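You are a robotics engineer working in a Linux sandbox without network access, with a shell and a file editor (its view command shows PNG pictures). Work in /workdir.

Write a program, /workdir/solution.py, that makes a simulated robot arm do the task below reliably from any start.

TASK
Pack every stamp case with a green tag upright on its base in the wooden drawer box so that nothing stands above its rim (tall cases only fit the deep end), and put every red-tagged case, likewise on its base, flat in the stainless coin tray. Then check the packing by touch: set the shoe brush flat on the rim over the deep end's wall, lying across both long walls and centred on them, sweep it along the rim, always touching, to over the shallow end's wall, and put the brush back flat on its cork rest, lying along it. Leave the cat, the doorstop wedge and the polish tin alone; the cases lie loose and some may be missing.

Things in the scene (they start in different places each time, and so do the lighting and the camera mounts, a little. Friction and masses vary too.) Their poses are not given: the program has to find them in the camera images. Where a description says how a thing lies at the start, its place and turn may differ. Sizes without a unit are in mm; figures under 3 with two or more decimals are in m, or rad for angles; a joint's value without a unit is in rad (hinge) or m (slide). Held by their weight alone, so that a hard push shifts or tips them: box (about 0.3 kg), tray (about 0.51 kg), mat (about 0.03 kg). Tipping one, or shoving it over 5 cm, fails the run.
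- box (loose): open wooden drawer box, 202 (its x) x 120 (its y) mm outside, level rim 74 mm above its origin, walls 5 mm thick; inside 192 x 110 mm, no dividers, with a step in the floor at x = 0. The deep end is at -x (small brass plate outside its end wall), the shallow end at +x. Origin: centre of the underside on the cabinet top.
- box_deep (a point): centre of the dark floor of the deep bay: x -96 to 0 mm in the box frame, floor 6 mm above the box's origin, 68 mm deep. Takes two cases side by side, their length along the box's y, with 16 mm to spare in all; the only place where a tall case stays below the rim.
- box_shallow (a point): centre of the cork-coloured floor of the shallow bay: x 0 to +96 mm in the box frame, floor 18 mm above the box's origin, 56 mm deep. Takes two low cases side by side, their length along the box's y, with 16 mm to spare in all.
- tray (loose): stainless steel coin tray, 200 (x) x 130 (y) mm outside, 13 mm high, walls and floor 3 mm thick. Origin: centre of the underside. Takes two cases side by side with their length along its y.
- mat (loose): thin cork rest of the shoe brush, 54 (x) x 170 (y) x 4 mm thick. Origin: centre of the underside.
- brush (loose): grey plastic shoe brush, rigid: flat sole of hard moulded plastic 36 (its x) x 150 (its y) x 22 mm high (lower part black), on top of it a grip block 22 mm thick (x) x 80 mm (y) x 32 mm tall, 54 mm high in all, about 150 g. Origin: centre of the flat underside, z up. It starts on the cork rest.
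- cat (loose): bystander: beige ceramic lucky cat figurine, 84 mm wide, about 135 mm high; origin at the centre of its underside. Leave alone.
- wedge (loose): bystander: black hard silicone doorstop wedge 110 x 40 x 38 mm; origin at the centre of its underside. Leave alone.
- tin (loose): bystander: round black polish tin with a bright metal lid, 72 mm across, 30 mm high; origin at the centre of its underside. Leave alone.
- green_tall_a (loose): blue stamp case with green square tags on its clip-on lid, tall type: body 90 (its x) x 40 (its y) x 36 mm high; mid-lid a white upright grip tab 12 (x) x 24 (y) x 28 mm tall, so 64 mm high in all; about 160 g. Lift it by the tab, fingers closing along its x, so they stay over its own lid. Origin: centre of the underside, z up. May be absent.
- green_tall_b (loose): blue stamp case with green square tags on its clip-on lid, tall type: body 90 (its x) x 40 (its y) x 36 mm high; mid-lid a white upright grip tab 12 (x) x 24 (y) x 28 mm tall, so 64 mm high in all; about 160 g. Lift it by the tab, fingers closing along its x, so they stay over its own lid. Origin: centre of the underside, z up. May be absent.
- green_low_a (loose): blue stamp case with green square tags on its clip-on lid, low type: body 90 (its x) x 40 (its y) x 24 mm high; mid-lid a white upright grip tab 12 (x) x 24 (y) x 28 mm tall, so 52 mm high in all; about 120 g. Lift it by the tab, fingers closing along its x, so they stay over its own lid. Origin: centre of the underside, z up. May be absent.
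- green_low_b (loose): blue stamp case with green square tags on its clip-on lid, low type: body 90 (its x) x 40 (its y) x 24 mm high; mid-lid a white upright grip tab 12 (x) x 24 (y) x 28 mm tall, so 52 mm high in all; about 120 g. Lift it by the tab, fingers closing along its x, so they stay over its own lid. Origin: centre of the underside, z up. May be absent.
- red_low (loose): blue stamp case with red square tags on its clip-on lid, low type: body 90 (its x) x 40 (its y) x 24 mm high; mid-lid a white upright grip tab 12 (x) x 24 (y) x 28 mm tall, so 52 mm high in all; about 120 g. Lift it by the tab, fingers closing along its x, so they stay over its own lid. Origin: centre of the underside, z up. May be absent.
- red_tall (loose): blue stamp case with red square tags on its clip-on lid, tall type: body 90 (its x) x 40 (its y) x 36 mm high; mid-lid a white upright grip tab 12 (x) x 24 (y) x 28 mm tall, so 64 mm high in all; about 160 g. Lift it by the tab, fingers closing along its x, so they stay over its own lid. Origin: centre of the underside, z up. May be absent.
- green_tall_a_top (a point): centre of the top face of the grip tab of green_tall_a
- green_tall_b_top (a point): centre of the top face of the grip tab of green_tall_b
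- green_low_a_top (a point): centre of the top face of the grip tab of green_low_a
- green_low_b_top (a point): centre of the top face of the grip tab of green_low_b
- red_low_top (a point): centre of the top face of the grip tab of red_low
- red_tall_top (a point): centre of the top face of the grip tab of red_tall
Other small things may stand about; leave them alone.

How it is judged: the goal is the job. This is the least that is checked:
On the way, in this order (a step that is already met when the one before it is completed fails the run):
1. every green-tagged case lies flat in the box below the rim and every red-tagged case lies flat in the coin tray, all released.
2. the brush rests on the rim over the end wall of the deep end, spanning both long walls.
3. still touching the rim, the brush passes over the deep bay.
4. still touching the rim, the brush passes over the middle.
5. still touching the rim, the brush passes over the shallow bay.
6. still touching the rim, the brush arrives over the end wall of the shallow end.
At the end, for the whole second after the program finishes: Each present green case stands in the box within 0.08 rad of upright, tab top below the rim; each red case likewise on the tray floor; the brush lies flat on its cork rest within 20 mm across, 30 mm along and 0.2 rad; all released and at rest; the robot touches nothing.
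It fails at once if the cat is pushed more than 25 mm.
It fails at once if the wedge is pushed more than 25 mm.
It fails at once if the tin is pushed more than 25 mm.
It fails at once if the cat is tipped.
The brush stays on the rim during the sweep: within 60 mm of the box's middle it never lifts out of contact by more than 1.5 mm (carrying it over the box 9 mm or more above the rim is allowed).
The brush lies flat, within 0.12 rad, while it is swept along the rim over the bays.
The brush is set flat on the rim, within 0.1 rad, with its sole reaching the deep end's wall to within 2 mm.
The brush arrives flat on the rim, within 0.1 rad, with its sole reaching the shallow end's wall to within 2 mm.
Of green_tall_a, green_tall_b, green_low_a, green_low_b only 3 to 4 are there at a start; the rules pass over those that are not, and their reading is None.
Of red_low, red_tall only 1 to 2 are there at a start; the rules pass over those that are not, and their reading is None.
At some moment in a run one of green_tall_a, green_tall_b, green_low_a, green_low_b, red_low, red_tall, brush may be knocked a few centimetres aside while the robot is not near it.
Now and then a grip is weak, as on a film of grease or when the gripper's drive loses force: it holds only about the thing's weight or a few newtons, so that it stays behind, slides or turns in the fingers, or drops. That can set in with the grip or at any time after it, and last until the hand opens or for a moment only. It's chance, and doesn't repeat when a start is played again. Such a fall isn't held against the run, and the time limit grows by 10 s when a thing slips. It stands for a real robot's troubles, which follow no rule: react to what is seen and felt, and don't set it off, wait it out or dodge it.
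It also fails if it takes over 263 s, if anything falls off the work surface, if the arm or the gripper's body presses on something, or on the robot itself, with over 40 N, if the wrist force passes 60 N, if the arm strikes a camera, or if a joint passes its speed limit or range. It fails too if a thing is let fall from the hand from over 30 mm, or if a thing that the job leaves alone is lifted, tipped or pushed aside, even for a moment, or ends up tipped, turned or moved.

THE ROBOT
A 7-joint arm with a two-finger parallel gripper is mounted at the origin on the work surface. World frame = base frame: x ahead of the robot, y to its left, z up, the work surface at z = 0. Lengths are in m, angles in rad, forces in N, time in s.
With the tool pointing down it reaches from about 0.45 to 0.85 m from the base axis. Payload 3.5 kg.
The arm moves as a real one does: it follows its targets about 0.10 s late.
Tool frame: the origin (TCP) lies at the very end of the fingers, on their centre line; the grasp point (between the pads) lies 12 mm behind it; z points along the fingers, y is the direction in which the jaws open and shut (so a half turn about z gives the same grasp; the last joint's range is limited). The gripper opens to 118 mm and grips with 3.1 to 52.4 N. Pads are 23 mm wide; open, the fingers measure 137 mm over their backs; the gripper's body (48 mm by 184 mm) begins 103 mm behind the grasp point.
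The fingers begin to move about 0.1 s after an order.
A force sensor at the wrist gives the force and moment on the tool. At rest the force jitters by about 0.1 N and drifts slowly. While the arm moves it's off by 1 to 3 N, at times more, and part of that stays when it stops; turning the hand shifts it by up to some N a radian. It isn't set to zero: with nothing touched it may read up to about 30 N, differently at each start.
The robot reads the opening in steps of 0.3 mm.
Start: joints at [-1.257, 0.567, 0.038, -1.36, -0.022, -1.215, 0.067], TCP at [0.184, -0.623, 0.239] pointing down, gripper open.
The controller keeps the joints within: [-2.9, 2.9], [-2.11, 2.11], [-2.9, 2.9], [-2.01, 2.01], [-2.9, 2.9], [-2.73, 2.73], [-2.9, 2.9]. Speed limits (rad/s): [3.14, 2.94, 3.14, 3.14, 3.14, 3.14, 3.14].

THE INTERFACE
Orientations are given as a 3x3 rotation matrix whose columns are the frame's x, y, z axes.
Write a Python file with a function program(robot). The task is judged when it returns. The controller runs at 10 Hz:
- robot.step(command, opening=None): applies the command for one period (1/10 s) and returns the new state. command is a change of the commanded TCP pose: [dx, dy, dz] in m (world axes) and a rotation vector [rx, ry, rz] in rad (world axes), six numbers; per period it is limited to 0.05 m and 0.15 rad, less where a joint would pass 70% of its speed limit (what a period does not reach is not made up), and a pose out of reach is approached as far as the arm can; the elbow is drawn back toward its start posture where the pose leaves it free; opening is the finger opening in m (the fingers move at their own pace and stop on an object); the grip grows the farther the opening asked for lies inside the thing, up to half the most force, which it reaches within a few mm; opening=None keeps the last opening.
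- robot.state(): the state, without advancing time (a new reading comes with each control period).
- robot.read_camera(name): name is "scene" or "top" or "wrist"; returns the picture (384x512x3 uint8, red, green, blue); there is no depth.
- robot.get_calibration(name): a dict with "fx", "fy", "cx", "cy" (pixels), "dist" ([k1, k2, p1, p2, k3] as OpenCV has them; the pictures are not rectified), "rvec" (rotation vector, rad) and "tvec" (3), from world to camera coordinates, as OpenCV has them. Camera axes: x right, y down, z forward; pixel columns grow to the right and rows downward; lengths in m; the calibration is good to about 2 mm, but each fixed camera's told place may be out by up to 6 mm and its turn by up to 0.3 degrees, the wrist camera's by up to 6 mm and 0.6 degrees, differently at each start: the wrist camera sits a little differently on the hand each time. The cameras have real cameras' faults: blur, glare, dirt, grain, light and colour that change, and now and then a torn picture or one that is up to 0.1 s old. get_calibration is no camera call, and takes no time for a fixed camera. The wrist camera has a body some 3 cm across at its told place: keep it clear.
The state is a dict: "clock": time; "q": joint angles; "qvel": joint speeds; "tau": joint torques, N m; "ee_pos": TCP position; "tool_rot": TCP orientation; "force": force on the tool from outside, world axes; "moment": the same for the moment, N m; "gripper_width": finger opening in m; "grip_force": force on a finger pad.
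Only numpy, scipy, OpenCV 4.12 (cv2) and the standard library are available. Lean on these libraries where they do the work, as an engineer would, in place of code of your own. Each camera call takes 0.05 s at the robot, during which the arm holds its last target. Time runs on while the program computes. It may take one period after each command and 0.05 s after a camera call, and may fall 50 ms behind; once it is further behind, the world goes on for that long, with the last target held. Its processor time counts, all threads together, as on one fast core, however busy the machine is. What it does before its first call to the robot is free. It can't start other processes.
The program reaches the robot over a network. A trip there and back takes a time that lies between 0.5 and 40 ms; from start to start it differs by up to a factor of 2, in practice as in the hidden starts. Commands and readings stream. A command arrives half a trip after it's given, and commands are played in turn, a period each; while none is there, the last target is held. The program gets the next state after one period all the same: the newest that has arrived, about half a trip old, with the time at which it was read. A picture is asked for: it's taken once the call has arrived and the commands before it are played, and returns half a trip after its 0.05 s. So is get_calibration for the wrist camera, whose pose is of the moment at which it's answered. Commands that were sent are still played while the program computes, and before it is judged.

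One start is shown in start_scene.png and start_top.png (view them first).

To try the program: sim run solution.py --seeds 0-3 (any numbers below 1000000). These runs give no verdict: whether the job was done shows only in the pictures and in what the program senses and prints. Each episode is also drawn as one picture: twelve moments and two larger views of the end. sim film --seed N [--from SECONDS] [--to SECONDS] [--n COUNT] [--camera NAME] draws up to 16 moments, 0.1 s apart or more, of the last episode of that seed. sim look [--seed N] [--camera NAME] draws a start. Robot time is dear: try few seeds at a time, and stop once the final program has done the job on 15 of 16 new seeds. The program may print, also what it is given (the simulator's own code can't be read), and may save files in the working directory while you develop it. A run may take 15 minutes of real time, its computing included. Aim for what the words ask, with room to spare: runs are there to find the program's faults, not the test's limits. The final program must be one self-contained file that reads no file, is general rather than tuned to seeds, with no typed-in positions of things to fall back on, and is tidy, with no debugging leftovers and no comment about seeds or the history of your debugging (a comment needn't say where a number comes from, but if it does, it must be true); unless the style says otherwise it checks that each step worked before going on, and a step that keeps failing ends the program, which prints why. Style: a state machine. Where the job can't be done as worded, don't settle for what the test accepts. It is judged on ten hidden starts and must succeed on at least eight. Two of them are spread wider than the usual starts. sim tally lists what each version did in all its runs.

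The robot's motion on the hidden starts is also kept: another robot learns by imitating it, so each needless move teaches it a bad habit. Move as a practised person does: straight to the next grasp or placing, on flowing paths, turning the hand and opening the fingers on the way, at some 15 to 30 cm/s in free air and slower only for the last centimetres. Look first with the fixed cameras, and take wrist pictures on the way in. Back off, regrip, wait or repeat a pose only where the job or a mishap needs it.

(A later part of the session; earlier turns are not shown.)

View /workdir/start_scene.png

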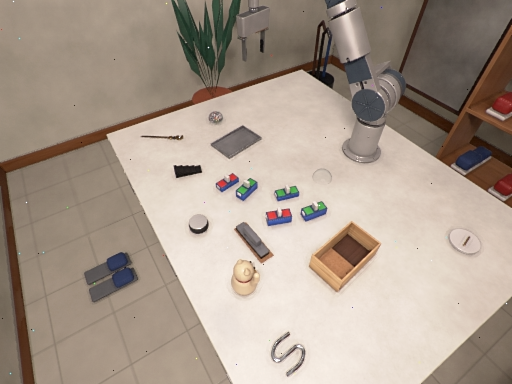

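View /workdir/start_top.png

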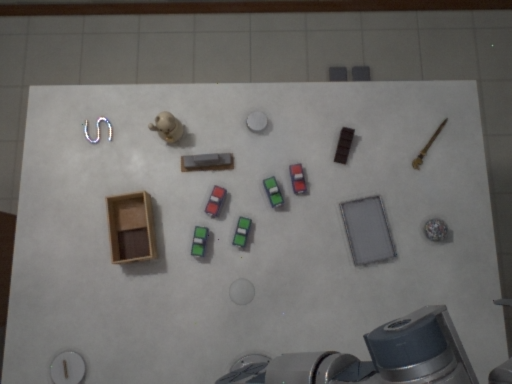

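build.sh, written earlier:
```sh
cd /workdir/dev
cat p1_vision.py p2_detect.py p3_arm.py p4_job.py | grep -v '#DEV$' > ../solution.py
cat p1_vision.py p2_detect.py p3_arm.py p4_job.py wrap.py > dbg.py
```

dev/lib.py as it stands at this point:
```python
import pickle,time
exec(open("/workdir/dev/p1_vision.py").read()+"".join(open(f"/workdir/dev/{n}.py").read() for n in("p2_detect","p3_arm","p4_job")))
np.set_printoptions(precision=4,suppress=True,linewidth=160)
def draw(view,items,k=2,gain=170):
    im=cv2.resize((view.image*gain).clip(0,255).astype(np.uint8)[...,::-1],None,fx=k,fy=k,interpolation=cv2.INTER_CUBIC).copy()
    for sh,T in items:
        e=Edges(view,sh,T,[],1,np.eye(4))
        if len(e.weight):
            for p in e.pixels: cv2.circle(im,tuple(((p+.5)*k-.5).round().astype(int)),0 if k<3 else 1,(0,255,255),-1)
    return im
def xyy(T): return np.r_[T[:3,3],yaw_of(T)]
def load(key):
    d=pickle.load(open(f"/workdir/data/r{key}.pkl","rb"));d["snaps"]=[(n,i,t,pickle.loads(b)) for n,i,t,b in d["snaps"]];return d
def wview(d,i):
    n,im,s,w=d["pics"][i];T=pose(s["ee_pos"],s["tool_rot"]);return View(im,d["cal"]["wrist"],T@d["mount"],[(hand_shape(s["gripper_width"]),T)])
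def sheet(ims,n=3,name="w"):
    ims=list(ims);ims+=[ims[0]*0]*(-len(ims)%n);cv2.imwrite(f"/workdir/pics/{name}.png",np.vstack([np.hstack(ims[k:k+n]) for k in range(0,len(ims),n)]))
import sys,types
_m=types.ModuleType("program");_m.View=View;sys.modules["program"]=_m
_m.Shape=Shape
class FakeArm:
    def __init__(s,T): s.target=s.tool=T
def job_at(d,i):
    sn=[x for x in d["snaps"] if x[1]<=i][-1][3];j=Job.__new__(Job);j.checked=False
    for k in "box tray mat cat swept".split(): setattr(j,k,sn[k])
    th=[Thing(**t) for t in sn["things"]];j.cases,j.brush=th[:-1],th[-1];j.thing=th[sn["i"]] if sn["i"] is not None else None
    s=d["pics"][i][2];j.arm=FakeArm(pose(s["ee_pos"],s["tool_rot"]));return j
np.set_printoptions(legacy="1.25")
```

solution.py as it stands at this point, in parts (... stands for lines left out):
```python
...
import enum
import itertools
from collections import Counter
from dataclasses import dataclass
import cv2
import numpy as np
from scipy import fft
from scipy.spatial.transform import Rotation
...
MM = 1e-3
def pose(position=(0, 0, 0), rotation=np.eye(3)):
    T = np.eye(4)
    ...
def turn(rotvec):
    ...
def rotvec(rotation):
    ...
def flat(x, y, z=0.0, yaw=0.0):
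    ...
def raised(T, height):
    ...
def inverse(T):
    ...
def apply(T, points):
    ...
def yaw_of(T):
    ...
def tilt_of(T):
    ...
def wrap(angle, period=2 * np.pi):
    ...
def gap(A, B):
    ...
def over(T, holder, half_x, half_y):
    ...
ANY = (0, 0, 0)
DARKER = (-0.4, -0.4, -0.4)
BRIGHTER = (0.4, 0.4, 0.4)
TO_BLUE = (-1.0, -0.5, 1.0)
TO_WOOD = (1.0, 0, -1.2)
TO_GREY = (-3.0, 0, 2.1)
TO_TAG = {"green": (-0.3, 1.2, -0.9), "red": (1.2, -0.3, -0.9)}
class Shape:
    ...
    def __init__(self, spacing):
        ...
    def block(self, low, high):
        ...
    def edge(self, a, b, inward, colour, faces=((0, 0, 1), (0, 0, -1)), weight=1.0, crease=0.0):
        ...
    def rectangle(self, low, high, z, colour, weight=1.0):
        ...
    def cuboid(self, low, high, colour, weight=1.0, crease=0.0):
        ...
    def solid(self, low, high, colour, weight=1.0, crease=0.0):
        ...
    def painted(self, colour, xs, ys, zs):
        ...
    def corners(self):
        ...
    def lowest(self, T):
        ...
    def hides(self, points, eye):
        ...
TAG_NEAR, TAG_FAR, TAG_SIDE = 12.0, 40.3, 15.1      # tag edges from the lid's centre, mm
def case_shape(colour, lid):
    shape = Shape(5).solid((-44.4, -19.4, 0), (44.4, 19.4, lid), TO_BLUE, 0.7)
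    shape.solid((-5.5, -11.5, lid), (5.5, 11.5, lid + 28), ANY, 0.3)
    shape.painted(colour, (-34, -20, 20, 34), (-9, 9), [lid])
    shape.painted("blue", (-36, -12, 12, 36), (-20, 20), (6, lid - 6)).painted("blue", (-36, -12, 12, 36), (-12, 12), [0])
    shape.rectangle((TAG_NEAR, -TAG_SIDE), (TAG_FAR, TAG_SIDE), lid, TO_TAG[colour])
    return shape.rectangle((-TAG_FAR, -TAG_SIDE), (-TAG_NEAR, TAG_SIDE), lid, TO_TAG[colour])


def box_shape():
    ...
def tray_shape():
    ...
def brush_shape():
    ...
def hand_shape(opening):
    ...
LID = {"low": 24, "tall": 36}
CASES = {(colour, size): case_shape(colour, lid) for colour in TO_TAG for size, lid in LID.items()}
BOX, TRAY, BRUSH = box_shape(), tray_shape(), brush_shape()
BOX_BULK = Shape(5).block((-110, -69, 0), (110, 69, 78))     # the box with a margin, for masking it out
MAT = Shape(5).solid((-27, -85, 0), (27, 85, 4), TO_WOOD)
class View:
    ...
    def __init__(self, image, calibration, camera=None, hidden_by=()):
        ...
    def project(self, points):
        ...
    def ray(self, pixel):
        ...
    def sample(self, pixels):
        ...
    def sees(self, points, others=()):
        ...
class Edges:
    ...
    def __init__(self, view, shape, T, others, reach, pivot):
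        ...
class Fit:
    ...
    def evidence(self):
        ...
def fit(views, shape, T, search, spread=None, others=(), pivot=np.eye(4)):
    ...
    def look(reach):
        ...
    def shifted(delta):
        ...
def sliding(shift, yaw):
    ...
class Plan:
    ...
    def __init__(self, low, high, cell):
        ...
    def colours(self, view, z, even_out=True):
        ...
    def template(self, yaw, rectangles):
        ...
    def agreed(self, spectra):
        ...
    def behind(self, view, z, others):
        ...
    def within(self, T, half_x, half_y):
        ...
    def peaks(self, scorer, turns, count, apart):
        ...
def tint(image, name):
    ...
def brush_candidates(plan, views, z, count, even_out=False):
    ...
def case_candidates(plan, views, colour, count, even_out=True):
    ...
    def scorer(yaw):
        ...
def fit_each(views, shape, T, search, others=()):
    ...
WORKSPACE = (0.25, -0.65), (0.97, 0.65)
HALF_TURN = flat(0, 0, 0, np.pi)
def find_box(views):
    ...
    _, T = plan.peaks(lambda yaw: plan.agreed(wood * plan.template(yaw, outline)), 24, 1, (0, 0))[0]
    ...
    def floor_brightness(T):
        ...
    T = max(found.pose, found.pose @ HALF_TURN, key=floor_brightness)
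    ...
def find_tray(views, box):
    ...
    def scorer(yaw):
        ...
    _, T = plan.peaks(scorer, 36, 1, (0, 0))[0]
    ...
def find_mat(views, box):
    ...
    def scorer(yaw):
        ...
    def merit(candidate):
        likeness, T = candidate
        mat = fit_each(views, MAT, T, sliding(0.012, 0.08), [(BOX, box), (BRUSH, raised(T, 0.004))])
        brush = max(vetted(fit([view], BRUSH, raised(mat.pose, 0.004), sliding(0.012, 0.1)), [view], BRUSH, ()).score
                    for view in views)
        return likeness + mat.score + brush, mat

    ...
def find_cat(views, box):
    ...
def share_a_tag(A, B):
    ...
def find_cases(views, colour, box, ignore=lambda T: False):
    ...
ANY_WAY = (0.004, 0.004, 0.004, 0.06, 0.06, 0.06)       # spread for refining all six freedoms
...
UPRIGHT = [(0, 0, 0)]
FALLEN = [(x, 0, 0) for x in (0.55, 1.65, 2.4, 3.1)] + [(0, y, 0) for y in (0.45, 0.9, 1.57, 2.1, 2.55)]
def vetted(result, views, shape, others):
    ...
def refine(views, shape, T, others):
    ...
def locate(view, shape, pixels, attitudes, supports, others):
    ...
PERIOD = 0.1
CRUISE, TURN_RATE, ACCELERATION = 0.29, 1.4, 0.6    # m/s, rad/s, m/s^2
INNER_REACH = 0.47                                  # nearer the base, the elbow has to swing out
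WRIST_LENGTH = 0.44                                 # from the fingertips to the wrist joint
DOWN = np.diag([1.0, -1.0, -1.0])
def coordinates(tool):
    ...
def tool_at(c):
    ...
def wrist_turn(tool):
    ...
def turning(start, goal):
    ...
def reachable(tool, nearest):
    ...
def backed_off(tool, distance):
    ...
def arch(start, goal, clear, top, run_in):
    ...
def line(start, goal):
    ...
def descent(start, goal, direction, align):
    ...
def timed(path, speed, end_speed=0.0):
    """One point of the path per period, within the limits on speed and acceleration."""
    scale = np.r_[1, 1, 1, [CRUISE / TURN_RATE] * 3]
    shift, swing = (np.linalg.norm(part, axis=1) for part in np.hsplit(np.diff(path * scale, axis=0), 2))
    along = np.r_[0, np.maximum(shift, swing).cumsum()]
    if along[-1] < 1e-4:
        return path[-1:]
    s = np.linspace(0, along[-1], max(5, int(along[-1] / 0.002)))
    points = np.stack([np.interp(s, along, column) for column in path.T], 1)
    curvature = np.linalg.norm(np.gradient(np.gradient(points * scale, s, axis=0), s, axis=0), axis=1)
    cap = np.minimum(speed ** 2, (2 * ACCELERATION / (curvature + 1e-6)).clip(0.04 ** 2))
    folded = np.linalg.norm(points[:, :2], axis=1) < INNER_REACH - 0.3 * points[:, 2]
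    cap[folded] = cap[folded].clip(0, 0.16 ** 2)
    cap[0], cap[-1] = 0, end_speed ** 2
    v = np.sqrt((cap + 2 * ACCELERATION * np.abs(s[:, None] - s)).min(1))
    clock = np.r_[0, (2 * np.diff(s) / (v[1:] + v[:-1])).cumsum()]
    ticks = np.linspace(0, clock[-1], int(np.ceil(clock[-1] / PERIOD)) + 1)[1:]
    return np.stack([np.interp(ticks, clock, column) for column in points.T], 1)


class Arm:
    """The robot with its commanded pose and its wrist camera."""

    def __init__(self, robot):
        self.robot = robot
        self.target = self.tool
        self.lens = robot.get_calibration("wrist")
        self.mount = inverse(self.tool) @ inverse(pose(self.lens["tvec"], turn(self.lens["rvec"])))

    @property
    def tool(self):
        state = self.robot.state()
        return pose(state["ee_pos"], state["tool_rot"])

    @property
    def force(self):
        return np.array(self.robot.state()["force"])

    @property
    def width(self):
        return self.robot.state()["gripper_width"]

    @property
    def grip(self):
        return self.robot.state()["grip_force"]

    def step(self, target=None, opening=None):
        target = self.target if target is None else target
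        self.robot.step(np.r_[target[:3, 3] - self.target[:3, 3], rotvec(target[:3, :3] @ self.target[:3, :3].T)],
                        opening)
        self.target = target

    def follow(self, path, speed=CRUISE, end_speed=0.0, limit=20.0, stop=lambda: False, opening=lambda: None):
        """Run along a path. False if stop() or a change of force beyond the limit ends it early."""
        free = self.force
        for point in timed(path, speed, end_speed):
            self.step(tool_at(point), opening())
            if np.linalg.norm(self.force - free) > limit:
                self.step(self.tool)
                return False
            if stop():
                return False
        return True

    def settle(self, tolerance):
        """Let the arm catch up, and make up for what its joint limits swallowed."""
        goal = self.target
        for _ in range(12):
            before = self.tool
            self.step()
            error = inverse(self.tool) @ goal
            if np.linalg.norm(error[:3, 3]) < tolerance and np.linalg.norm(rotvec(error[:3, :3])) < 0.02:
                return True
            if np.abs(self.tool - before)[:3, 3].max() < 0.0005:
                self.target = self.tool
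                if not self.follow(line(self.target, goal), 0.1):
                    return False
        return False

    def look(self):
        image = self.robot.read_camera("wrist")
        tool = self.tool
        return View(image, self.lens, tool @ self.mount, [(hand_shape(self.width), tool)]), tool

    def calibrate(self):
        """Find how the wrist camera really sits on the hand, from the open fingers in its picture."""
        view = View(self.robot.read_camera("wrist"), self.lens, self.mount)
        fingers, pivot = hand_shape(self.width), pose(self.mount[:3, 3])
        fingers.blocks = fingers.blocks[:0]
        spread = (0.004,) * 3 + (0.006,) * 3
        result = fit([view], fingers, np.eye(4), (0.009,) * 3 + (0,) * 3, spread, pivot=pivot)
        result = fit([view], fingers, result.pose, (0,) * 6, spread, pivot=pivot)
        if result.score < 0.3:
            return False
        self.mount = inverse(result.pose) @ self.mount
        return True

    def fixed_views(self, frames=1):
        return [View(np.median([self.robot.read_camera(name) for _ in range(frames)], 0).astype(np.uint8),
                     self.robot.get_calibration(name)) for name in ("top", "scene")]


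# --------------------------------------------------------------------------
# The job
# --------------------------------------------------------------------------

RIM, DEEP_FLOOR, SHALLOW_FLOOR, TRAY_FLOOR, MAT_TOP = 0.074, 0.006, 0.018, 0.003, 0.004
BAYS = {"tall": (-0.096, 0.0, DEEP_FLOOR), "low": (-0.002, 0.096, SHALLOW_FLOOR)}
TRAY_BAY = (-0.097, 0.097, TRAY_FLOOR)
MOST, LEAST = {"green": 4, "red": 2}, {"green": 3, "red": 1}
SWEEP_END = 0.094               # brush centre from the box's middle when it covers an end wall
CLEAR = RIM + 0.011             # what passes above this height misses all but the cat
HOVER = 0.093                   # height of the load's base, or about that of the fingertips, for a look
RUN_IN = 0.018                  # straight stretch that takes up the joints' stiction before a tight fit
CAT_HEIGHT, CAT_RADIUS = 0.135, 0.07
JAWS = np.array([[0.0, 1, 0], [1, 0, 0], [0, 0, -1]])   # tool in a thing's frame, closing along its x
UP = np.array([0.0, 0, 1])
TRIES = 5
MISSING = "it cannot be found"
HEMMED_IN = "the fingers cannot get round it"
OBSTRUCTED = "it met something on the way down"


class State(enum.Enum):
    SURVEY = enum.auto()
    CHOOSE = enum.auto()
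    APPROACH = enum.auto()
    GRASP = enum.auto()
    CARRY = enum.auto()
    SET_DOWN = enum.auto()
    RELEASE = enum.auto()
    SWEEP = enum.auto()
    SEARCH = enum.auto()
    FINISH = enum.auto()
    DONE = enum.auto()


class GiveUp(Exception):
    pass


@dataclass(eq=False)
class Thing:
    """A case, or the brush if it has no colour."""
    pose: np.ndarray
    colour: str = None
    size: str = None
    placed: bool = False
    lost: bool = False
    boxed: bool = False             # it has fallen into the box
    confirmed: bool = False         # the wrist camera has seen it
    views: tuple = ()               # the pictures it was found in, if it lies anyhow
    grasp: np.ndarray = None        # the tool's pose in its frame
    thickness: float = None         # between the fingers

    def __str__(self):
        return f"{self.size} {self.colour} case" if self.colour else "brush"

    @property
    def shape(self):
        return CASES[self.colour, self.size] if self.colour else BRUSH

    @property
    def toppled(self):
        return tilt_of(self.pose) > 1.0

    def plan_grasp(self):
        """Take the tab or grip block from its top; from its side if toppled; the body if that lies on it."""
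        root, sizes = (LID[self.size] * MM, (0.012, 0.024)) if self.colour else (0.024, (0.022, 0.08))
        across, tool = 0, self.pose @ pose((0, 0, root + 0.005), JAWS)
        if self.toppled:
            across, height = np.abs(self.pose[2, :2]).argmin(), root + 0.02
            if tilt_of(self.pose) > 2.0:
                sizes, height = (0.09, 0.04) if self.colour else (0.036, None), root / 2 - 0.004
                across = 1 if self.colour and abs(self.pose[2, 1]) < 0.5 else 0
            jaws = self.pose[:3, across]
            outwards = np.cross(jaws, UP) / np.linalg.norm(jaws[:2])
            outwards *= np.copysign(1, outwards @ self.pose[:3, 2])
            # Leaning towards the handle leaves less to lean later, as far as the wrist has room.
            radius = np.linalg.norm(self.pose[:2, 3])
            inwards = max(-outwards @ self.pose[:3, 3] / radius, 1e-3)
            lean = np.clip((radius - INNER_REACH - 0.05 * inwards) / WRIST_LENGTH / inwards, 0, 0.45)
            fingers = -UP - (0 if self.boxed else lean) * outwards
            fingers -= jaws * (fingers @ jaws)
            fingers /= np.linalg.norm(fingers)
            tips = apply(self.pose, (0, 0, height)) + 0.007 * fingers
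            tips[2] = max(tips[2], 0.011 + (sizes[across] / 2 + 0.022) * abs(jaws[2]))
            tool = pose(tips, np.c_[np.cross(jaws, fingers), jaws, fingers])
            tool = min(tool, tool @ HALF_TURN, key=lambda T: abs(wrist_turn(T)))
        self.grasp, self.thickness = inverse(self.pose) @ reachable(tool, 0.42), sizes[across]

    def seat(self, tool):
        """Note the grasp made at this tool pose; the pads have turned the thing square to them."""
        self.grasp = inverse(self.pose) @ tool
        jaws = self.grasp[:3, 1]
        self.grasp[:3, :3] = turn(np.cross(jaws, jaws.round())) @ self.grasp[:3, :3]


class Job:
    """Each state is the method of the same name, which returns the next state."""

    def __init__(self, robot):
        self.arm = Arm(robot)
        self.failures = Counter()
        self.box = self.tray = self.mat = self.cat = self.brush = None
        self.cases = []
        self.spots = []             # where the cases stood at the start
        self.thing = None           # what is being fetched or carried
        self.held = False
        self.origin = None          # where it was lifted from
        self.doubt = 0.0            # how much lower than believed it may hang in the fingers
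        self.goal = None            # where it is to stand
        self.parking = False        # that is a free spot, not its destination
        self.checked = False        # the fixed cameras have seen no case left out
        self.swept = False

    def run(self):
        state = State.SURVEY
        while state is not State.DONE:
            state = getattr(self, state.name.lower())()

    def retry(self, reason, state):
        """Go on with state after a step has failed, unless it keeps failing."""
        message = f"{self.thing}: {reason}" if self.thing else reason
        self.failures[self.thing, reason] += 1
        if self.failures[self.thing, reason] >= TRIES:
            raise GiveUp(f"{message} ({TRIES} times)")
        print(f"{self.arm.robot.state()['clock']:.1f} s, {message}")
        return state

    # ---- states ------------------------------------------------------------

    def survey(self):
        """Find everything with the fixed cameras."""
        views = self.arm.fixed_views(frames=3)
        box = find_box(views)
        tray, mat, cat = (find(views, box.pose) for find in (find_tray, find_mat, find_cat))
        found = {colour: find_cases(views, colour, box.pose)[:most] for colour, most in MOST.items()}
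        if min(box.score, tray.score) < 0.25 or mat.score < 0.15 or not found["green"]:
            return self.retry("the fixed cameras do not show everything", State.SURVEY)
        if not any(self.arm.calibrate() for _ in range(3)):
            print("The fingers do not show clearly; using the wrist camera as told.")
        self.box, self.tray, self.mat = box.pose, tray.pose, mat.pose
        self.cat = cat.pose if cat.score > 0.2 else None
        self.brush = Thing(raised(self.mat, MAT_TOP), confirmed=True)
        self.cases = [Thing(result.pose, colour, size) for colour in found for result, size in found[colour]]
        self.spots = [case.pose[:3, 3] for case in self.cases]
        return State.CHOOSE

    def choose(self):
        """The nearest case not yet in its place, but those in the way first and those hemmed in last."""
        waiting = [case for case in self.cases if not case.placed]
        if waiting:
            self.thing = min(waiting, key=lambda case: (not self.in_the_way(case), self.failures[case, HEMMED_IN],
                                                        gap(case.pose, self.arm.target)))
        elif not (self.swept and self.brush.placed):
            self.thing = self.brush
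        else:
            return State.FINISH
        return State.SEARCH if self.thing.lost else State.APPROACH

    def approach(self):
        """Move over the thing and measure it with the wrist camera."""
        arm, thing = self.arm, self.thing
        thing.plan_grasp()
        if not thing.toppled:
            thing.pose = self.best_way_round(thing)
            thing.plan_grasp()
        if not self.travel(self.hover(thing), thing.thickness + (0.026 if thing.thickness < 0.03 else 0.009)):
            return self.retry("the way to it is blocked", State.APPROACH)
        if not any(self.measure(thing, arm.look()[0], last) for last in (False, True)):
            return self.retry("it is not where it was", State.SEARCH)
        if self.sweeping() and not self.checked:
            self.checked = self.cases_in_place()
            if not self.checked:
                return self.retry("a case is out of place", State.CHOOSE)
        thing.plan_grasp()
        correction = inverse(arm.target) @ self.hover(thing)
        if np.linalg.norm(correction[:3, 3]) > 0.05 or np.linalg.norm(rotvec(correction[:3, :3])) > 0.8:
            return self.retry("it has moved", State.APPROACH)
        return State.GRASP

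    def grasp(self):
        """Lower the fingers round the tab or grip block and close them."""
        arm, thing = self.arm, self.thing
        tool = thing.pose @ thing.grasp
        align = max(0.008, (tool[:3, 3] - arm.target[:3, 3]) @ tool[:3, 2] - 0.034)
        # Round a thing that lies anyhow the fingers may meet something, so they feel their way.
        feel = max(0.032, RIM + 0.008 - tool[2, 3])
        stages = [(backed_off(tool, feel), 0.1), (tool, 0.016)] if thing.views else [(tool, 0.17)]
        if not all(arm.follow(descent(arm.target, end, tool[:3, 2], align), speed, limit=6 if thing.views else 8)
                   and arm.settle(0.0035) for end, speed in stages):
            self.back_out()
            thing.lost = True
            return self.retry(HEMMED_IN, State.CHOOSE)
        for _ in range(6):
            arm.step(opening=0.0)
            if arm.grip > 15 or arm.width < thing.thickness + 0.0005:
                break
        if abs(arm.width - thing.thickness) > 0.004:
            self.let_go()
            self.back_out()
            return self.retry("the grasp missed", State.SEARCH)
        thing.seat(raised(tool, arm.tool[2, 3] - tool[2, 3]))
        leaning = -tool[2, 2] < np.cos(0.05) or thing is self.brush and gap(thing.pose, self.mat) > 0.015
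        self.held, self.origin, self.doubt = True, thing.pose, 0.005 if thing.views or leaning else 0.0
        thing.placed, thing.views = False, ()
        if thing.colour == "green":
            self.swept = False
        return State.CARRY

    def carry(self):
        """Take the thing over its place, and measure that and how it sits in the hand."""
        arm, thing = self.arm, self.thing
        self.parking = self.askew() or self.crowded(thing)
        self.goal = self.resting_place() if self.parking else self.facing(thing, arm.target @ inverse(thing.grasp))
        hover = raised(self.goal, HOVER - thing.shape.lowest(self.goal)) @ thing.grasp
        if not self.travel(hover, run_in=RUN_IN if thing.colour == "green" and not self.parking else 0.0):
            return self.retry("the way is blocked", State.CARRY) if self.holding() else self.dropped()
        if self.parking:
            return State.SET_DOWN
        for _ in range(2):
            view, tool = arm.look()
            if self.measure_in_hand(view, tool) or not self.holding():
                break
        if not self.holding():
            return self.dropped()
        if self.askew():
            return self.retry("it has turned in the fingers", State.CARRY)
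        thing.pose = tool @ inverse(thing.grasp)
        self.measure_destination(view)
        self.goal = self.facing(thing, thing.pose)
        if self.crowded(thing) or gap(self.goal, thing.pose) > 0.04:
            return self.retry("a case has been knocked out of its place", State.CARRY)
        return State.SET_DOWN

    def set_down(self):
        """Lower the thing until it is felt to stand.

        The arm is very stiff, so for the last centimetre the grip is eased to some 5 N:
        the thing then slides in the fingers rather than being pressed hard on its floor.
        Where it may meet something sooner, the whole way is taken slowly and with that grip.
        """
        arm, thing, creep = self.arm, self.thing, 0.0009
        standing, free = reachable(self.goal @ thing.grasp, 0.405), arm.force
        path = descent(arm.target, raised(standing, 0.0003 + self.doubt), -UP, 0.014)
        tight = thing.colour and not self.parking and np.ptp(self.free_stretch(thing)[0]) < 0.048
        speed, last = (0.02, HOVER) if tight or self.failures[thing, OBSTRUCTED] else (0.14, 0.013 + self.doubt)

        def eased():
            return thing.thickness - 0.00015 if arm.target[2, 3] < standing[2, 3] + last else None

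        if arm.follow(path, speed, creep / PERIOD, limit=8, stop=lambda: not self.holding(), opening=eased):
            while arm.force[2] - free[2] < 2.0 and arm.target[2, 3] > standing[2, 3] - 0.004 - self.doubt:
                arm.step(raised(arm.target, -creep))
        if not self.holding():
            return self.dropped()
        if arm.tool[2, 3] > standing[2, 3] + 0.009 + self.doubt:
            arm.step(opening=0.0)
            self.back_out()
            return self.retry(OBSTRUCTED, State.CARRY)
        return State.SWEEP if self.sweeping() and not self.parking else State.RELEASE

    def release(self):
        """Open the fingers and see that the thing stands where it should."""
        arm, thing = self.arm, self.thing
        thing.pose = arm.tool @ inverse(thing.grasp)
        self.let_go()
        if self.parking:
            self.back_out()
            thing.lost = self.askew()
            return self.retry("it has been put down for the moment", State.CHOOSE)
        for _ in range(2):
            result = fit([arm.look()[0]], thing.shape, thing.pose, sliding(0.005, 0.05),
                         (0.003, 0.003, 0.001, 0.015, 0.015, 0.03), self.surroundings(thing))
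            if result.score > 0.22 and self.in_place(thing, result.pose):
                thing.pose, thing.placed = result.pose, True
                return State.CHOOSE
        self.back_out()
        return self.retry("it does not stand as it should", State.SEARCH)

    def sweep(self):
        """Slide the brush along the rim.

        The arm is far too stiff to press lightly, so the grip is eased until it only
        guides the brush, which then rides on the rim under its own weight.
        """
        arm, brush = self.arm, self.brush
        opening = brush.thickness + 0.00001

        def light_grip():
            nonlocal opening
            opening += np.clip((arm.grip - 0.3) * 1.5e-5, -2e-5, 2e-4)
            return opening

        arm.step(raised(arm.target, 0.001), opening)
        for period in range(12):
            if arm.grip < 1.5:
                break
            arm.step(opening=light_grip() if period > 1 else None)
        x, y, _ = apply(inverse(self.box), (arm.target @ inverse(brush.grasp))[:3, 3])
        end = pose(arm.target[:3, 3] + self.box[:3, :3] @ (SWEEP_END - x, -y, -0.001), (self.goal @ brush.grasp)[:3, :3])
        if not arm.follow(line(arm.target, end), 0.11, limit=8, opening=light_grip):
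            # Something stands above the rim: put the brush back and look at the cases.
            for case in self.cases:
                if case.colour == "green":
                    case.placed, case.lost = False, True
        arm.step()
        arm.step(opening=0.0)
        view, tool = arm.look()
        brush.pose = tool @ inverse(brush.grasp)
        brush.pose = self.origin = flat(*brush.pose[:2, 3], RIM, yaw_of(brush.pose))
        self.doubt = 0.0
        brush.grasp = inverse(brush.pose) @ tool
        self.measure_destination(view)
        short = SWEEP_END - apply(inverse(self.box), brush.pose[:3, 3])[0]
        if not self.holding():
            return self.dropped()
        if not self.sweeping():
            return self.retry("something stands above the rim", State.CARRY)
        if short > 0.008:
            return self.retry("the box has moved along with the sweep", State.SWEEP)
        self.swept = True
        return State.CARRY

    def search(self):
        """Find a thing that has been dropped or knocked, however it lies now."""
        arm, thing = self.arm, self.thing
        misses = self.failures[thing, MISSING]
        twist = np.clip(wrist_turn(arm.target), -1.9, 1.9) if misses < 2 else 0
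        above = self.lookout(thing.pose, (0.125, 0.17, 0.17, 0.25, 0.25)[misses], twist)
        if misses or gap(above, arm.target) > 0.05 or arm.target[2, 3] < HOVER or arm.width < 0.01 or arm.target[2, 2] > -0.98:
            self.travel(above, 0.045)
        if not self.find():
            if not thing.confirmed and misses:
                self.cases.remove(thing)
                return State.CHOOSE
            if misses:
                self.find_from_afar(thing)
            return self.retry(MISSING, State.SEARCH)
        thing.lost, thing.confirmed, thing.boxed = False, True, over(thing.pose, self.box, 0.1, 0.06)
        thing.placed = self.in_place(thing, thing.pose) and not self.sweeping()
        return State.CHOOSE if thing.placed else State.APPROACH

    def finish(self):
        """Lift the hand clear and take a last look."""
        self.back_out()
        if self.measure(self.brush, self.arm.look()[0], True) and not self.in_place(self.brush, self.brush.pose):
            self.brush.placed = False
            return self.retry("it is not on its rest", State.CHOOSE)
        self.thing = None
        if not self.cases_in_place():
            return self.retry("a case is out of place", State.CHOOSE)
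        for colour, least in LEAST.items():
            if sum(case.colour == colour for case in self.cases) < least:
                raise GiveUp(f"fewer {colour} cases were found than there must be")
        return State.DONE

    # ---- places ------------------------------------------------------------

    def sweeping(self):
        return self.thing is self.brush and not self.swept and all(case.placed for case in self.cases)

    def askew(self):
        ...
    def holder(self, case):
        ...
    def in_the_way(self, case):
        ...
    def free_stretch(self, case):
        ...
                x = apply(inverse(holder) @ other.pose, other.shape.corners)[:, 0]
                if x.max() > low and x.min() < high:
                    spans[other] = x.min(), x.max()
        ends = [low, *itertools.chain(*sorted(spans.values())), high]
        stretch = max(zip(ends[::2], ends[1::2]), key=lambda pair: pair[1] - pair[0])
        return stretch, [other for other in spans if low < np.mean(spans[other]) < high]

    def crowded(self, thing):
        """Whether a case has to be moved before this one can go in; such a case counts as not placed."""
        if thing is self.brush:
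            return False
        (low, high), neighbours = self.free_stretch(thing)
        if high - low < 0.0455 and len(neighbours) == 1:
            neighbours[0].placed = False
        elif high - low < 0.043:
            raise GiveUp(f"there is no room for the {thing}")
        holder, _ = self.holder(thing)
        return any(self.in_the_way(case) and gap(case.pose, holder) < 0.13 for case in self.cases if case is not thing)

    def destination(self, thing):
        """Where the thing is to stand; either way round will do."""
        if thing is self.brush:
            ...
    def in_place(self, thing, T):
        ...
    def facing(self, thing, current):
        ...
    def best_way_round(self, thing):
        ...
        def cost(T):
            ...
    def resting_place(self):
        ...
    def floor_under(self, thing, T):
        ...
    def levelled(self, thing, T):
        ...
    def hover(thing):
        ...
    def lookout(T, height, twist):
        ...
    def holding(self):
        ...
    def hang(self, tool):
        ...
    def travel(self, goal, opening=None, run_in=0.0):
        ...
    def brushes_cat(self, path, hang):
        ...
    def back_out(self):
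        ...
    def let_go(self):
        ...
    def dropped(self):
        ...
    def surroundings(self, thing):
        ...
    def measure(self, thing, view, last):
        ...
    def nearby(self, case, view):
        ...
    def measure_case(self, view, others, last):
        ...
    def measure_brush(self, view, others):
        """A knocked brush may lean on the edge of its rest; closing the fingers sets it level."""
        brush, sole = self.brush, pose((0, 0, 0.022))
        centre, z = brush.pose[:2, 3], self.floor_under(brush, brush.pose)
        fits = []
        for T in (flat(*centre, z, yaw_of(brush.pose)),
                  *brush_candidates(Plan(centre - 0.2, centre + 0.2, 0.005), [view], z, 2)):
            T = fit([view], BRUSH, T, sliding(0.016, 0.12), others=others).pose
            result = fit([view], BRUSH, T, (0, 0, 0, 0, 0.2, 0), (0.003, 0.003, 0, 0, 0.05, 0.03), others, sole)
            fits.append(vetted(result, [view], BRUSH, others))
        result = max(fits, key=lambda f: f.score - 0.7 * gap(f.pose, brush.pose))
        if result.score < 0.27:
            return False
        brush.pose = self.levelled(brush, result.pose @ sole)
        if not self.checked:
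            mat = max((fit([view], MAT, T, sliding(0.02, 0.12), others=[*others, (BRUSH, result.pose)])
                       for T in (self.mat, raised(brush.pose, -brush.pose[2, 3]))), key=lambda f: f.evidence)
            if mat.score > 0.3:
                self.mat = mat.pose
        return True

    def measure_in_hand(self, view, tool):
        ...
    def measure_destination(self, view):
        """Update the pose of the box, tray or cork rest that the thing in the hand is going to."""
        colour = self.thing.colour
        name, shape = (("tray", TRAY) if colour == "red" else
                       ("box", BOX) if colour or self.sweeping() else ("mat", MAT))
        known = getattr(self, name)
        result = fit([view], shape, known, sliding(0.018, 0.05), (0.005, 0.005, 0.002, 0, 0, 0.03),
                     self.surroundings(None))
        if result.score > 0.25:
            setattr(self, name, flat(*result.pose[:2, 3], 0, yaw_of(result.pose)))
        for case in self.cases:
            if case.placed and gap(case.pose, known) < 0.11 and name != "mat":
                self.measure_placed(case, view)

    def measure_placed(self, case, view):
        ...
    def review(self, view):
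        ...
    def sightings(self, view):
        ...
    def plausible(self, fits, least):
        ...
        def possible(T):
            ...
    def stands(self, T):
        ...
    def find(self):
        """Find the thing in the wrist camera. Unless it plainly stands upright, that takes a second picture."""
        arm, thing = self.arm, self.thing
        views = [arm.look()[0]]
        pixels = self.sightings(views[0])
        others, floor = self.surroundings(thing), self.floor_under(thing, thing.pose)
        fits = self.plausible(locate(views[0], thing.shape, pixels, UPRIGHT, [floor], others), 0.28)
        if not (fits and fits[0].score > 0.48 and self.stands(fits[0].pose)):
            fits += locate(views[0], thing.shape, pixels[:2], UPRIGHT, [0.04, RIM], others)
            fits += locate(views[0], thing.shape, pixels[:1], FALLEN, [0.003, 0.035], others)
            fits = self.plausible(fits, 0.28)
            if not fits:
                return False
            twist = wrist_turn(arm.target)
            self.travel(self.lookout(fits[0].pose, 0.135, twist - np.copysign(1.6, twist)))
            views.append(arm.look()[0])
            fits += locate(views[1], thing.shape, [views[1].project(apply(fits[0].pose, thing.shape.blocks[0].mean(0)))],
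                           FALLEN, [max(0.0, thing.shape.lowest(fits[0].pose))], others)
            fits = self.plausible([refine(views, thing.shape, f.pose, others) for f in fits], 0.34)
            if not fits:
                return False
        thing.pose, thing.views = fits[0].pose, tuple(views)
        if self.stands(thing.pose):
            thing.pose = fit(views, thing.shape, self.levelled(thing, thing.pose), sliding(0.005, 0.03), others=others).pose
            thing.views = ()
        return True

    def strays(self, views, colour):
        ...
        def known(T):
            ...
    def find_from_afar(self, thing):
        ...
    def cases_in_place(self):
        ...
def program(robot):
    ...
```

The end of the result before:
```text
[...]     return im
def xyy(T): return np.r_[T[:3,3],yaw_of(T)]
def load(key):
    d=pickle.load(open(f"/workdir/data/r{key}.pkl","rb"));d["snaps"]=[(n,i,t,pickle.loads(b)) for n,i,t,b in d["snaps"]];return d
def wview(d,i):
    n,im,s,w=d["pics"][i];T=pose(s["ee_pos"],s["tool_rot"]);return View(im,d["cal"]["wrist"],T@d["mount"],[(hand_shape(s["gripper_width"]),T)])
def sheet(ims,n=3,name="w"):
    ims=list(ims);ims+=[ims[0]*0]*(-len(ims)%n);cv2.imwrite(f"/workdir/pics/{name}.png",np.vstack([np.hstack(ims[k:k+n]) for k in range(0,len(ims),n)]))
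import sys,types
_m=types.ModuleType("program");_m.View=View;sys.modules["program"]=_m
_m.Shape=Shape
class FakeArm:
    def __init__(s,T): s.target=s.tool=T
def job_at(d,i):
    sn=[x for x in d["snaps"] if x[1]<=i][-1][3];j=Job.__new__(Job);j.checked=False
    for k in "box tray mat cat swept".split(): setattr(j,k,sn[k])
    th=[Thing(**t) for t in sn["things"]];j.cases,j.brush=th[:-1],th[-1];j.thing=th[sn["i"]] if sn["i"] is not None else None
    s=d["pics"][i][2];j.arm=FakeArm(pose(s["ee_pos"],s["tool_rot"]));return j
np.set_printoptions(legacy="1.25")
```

```bash
cd /workdir/dev && cat > t11.py <<'E'
from lib import *
d=load("0075")
for i,p in enumerate(d["pics"]):
    if p[0]=="wrist" and 59<p[2]["clock"]<62:
        j=job_at(d,i);v=wview(d,i);b=j.brush;c=b.pose[:2,3];it=[]
        print(p[2]["clock"],p[3])
        for T in brush_candidates(Plan(c-.2,c+.2,.005),[v],.004,2):
            r=fit([v],BRUSH,T,sliding(.016,.12));r=vetted(r,[v],BRUSH,());print(r.score,r.seen,gap(r.pose,b.pose));it.append((BRUSH,r.pose))
        cv2.imwrite("/workdir/pics/w.png",draw(v,it));break
E
python3 t11.py
```

View /workdir/pics/w.png

```text
59.1167 RELEASE
```

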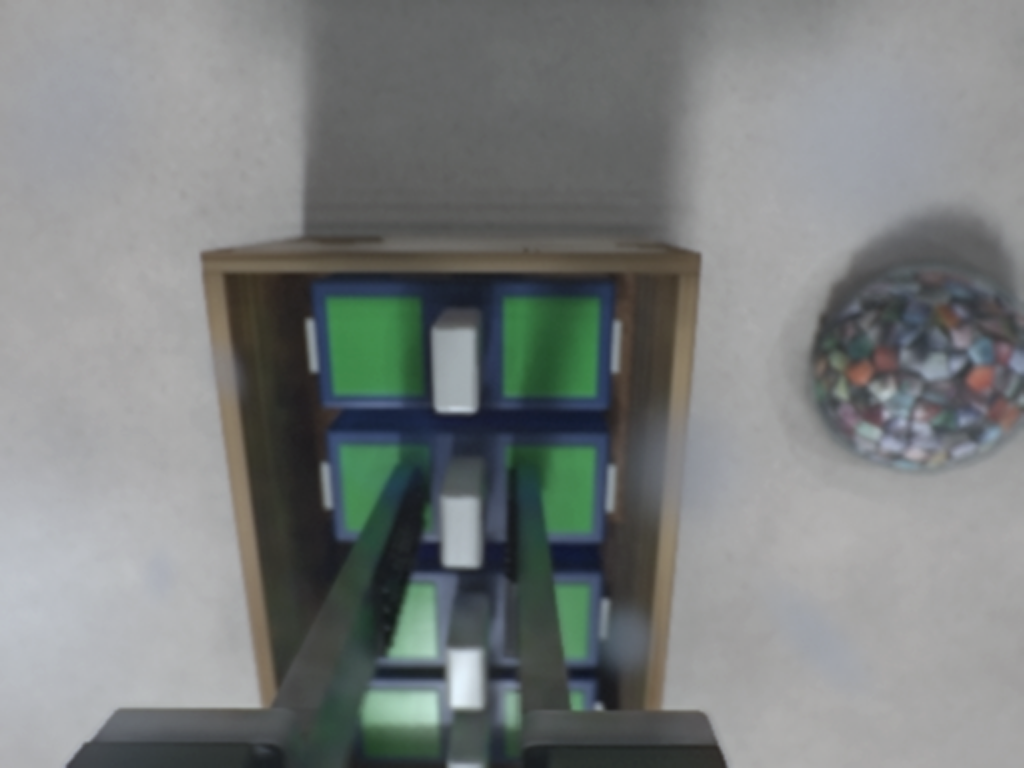

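```bash
cd /workdir/dev && sed -i 's/59<p/59.5<p/' t11.py && python3 t11.py
```

View /workdir/pics/w.png

```text
61.4917 APPROACH
0.5356476002969441 60.20000000000001 0.19049025609915005
0.5379070477750614 96.25 0.0003731001039791323
```

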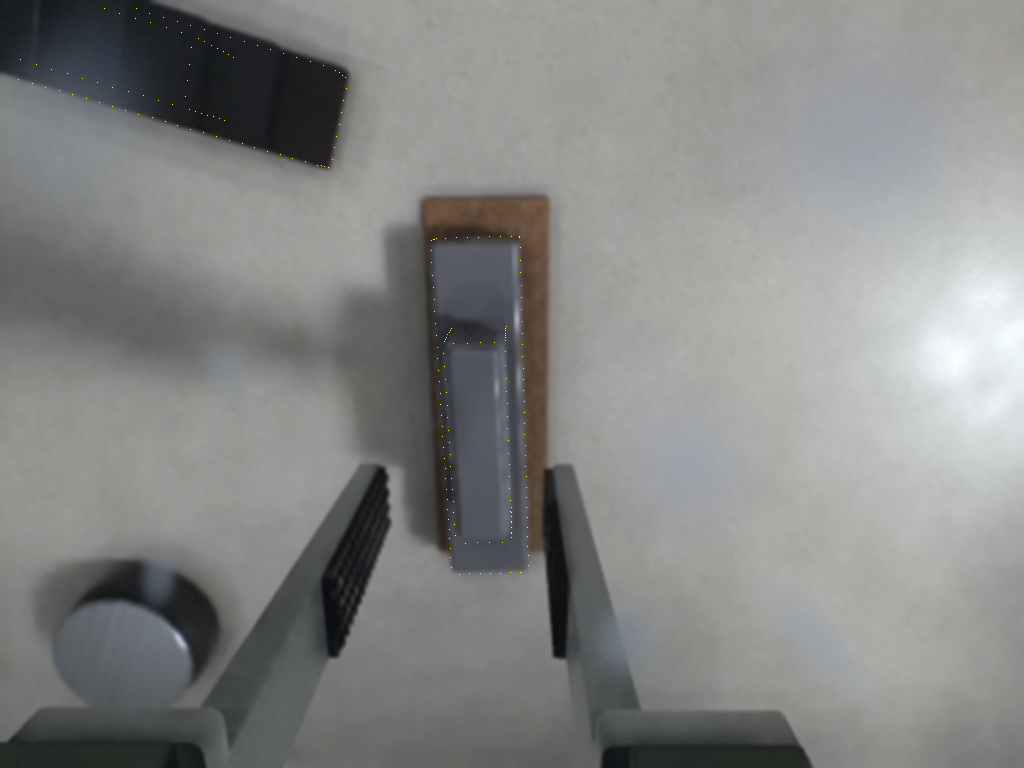

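```bash
cd /workdir && python3 - <<'E'
p='dev/p4_job.py'
s=open(p).read()
def rep(a,b):
    global s
    assert s.count(a)==1,(a,s.count(a))
    s=s.replace(a,b)
rep('''        result = max(fits, key=lambda f: f.score - 0.7 * gap(f.pose, brush.pose))
''','''        # Farther off than a knock would carry it, the dark wedge may pass for the brush.
        result = max((f for f in fits if gap(f.pose, brush.pose) < 0.11),
                     key=lambda f: f.evidence * (1 - 4 * gap(f.pose, brush.pose)))
''')
rep('''    def crowded(self, thing):
        """Whether a case has to be moved before this one can go in; such a case counts as not placed."""
        if thing is self.brush:
            return False
        (low, high), neighbours = self.free_stretch(thing)
        if high - low < 0.0455 and len(neighbours) == 1:
            neighbours[0].placed = False
        elif high - low < 0.043:
            raise GiveUp(f"there is no room for the {thing}")
''','''    def claim_room(self, case):
        """A neighbour that has been knocked into the case's place counts as not placed."""
        stretch, neighbours = self.free_stretch(case)
        if np.ptp(stretch) < 0.0455 and len(neighbours) == 1:
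            neighbours[0].placed = False

    def crowded(self, thing):
        """Whether another case has to be moved before this thing can go in."""
        if thing is self.brush:
            return False
        self.claim_room(thing)
        if np.ptp(self.free_stretch(thing)[0]) < 0.043:
            raise GiveUp(f"there is no room for the {thing}")
''')
rep('''        waiting = [case for case in self.cases if not case.placed]
''','''        for case in self.cases:
            if not case.placed:
                self.claim_room(case)
        waiting = [case for case in self.cases if not case.placed]
''')
open(p,'w').write(s)
E
grep -n "" dev/inject.py | head -60; awk 'length>120{print FILENAME": "FNR": "length}' solution.py; python3 -m pyflakes solution.py
```

```text
1:
2:
3:def INJECT(r, job):
4:    import random
5:    random.seed(int(abs(r.state()['force'][0]) * 1e4))
6:    st = dict(t=None, n=0, done=set(), open=0)
7:    def hook(o):
8:        if st["open"]:
9:            st["open"] -= 1
10:            return job.thing.thickness + 0.006 if st["open"] else 0.0
11:        if r.where == "CARRY" and job.held and (id(job.thing), job.swept) not in st["done"] and not job.askew():
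12:            d = gap(job.arm.tool, job.origin); D = gap(job.goal, job.origin)
13:            if st["t"] is None: st["t"] = random.uniform(0.1, 0.98)
14:            if d > st["t"] * D and D > 0.1:
15:                st["done"].add((id(job.thing), job.swept)); f = st["t"]; st["t"] = None
16:                if random.random() < 0.6:
17:                    print("INJECT drop", round(f, 2), job.arm.tool[:3, 3].round(3)); st["open"] = 2
18:                    return job.thing.thickness + 0.006
19:        return o
20:    r.hook = hook
solution.py: 170: 122
solution.py: 1133: 121
solution.py: 1163: 127
solution.py: 1563: 121
solution.py: 1570: 124
```

```bash
cd /workdir && python3 - <<'E'
def edit(p,pairs):
    s=open(p).read()
    for a,b in pairs:
        assert s.count(a)==1,(a,s.count(a))
        s=s.replace(a,b)
    open(p,'w').write(s)
edit('dev/p1_vision.py',[('''(6, lid - 6)).painted("blue", (-36''','''(6, lid - 6))
    shape.painted("blue", (-36''')])
edit('dev/p4_job.py',[
('''        end = pose(arm.target[:3, 3] + self.box[:3, :3] @ (SWEEP_END - x, -y, -0.001), (self.goal @ brush.grasp)[:3, :3])
''','''        stroke = self.box[:3, :3] @ (SWEEP_END - x, -y, -0.001)
        end = pose(arm.target[:3, 3] + stroke, (self.goal @ brush.grasp)[:3, :3])
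'''),
('''        if misses or gap(above, arm.target) > 0.05 or arm.target[2, 3] < HOVER or arm.width < 0.01 or arm.target[2, 2] > -0.98:
''','''        in_position = gap(above, arm.target) < 0.05 and arm.target[2, 3] >= HOVER and arm.target[2, 2] < -0.98
        if misses or not in_position or arm.width < 0.01:
'''),
('''            fits += locate(views[1], thing.shape, [views[1].project(apply(fits[0].pose, thing.shape.blocks[0].mean(0)))],
                           FALLEN, [max(0.0, thing.shape.lowest(fits[0].pose))], others)
''','''            pixel = views[1].project(apply(fits[0].pose, thing.shape.blocks[0].mean(0)))
            fits += locate(views[1], thing.shape, [pixel], FALLEN, [max(0.0, thing.shape.lowest(fits[0].pose))], others)
'''),
('''            thing.pose = fit(views, thing.shape, self.levelled(thing, thing.pose), sliding(0.005, 0.03), others=others).pose
            thing.views = ()
''','''            level = self.levelled(thing, thing.pose)
            thing.pose, thing.views = fit(views, thing.shape, level, sliding(0.005, 0.03), others=others).pose, ()
'''),
('''        brush = max(vetted''' if False else '''    # ---- places ---''','''    # ---- places ---'''),
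])
E
sh dev/build.sh; awk 'length>120{print FILENAME": "FNR": "length}' solution.py; python3 -m pyflakes --version; python3 - <<'E'
import ast,re
s=open('/workdir/solution.py').read();t=ast.parse(s)
names=set()
for n in ast.walk(t):
    if isinstance(n,(ast.FunctionDef,ast.ClassDef)): names.add(n.name)
    if isinstance(n,ast.Name) and isinstance(n.ctx,ast.Store): names.add(n.id)
    if isinstance(n,ast.Attribute) and isinstance(n.ctx,ast.Store): names.add(n.attr)
    if isinstance(n,ast.arg): names.add(n.arg)
print([n for n in names if len(re.findall(r'\b'+n+r'\b',s))<2])
E
grep -n "DBG\|DEV\|seed\|open(" solution.py; sim run solution.py --seeds 100-103 > logs/f1.txt 2>&1; cat logs/f1.txt
```

```text
4.1.0 Python 3.13.15 on Linux
['finish', 'set_down', 'approach', '__str__', 'release', 'program', 'survey']
seed 100: ran (67.85 s, 10.5 s of it while the program computed)
  peaks (forces smoothed over 0.04 s; joint_speed as a share of its limit): {'wrist_N': 10.88, 'joint_speed': 0.42}
  printed:
    34.0 s, brush: it is not where it was
    40.9 s, brush: it cannot be found
    Done: cases packed, rim swept, brush back on its rest.
seed 101: ran (73.64 s, 0.72 s of it while the program computed)
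  peaks (forces smoothed over 0.04 s; joint_speed as a share of its limit): {'wrist_N': 20.84, 'joint_speed': 0.47}
  printed:
    13.8 s, low green case: a case has been knocked out of its place
    17.4 s, low green case: it has been put down for the moment
    28.8 s, low green case: a case has been knocked out of its place
    32.5 s, low green case: it has been put down for the moment
    Done: cases packed, rim swept, brush back on its rest.
seed 102: ran (80.83 s, 0.9 s of it while the program computed)
  peaks (forces smoothed over 0.04 s; joint_speed as a share of its limit): {'wrist_N': 24.96, 'joint_speed': 0.47}
  printed:
    44.6 s, tall green case: a case has been knocked out of its place
    48.7 s, tall green case: it has been put down for the moment
    Done: cases packed, rim swept, brush back on its rest.
seed 103: ran (113.91 s, 0.91 s of it while the program computed)
  peaks (forces smoothed over 0.04 s; joint_speed as a share of its limit): {'wrist_N': 11.08, 'joint_speed': 0.59}
  printed:
    22.9 s, low green case: a case has been knocked out of its place
    26.4 s, low green case: it has been put down for the moment
    37.5 s, low green case: a case has been knocked out of its place
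    41.0 s, low green case: it has been put down for the moment
    74.9 s, brush: a case has been knocked out of its place
    86.4 s, low green case: it has been put down for the moment
    Done: cases packed, rim swept, brush back on its rest.
seed 100 drawn, picture: /workdir/pics/film_46_100.png
seed 101 drawn, picture: /workdir/pics/film_46_101.png
seed 102 drawn, picture: /workdir/pics/film_46_102.png
seed 103 drawn, picture: /workdir/pics/film_46_103.png
4 run
```

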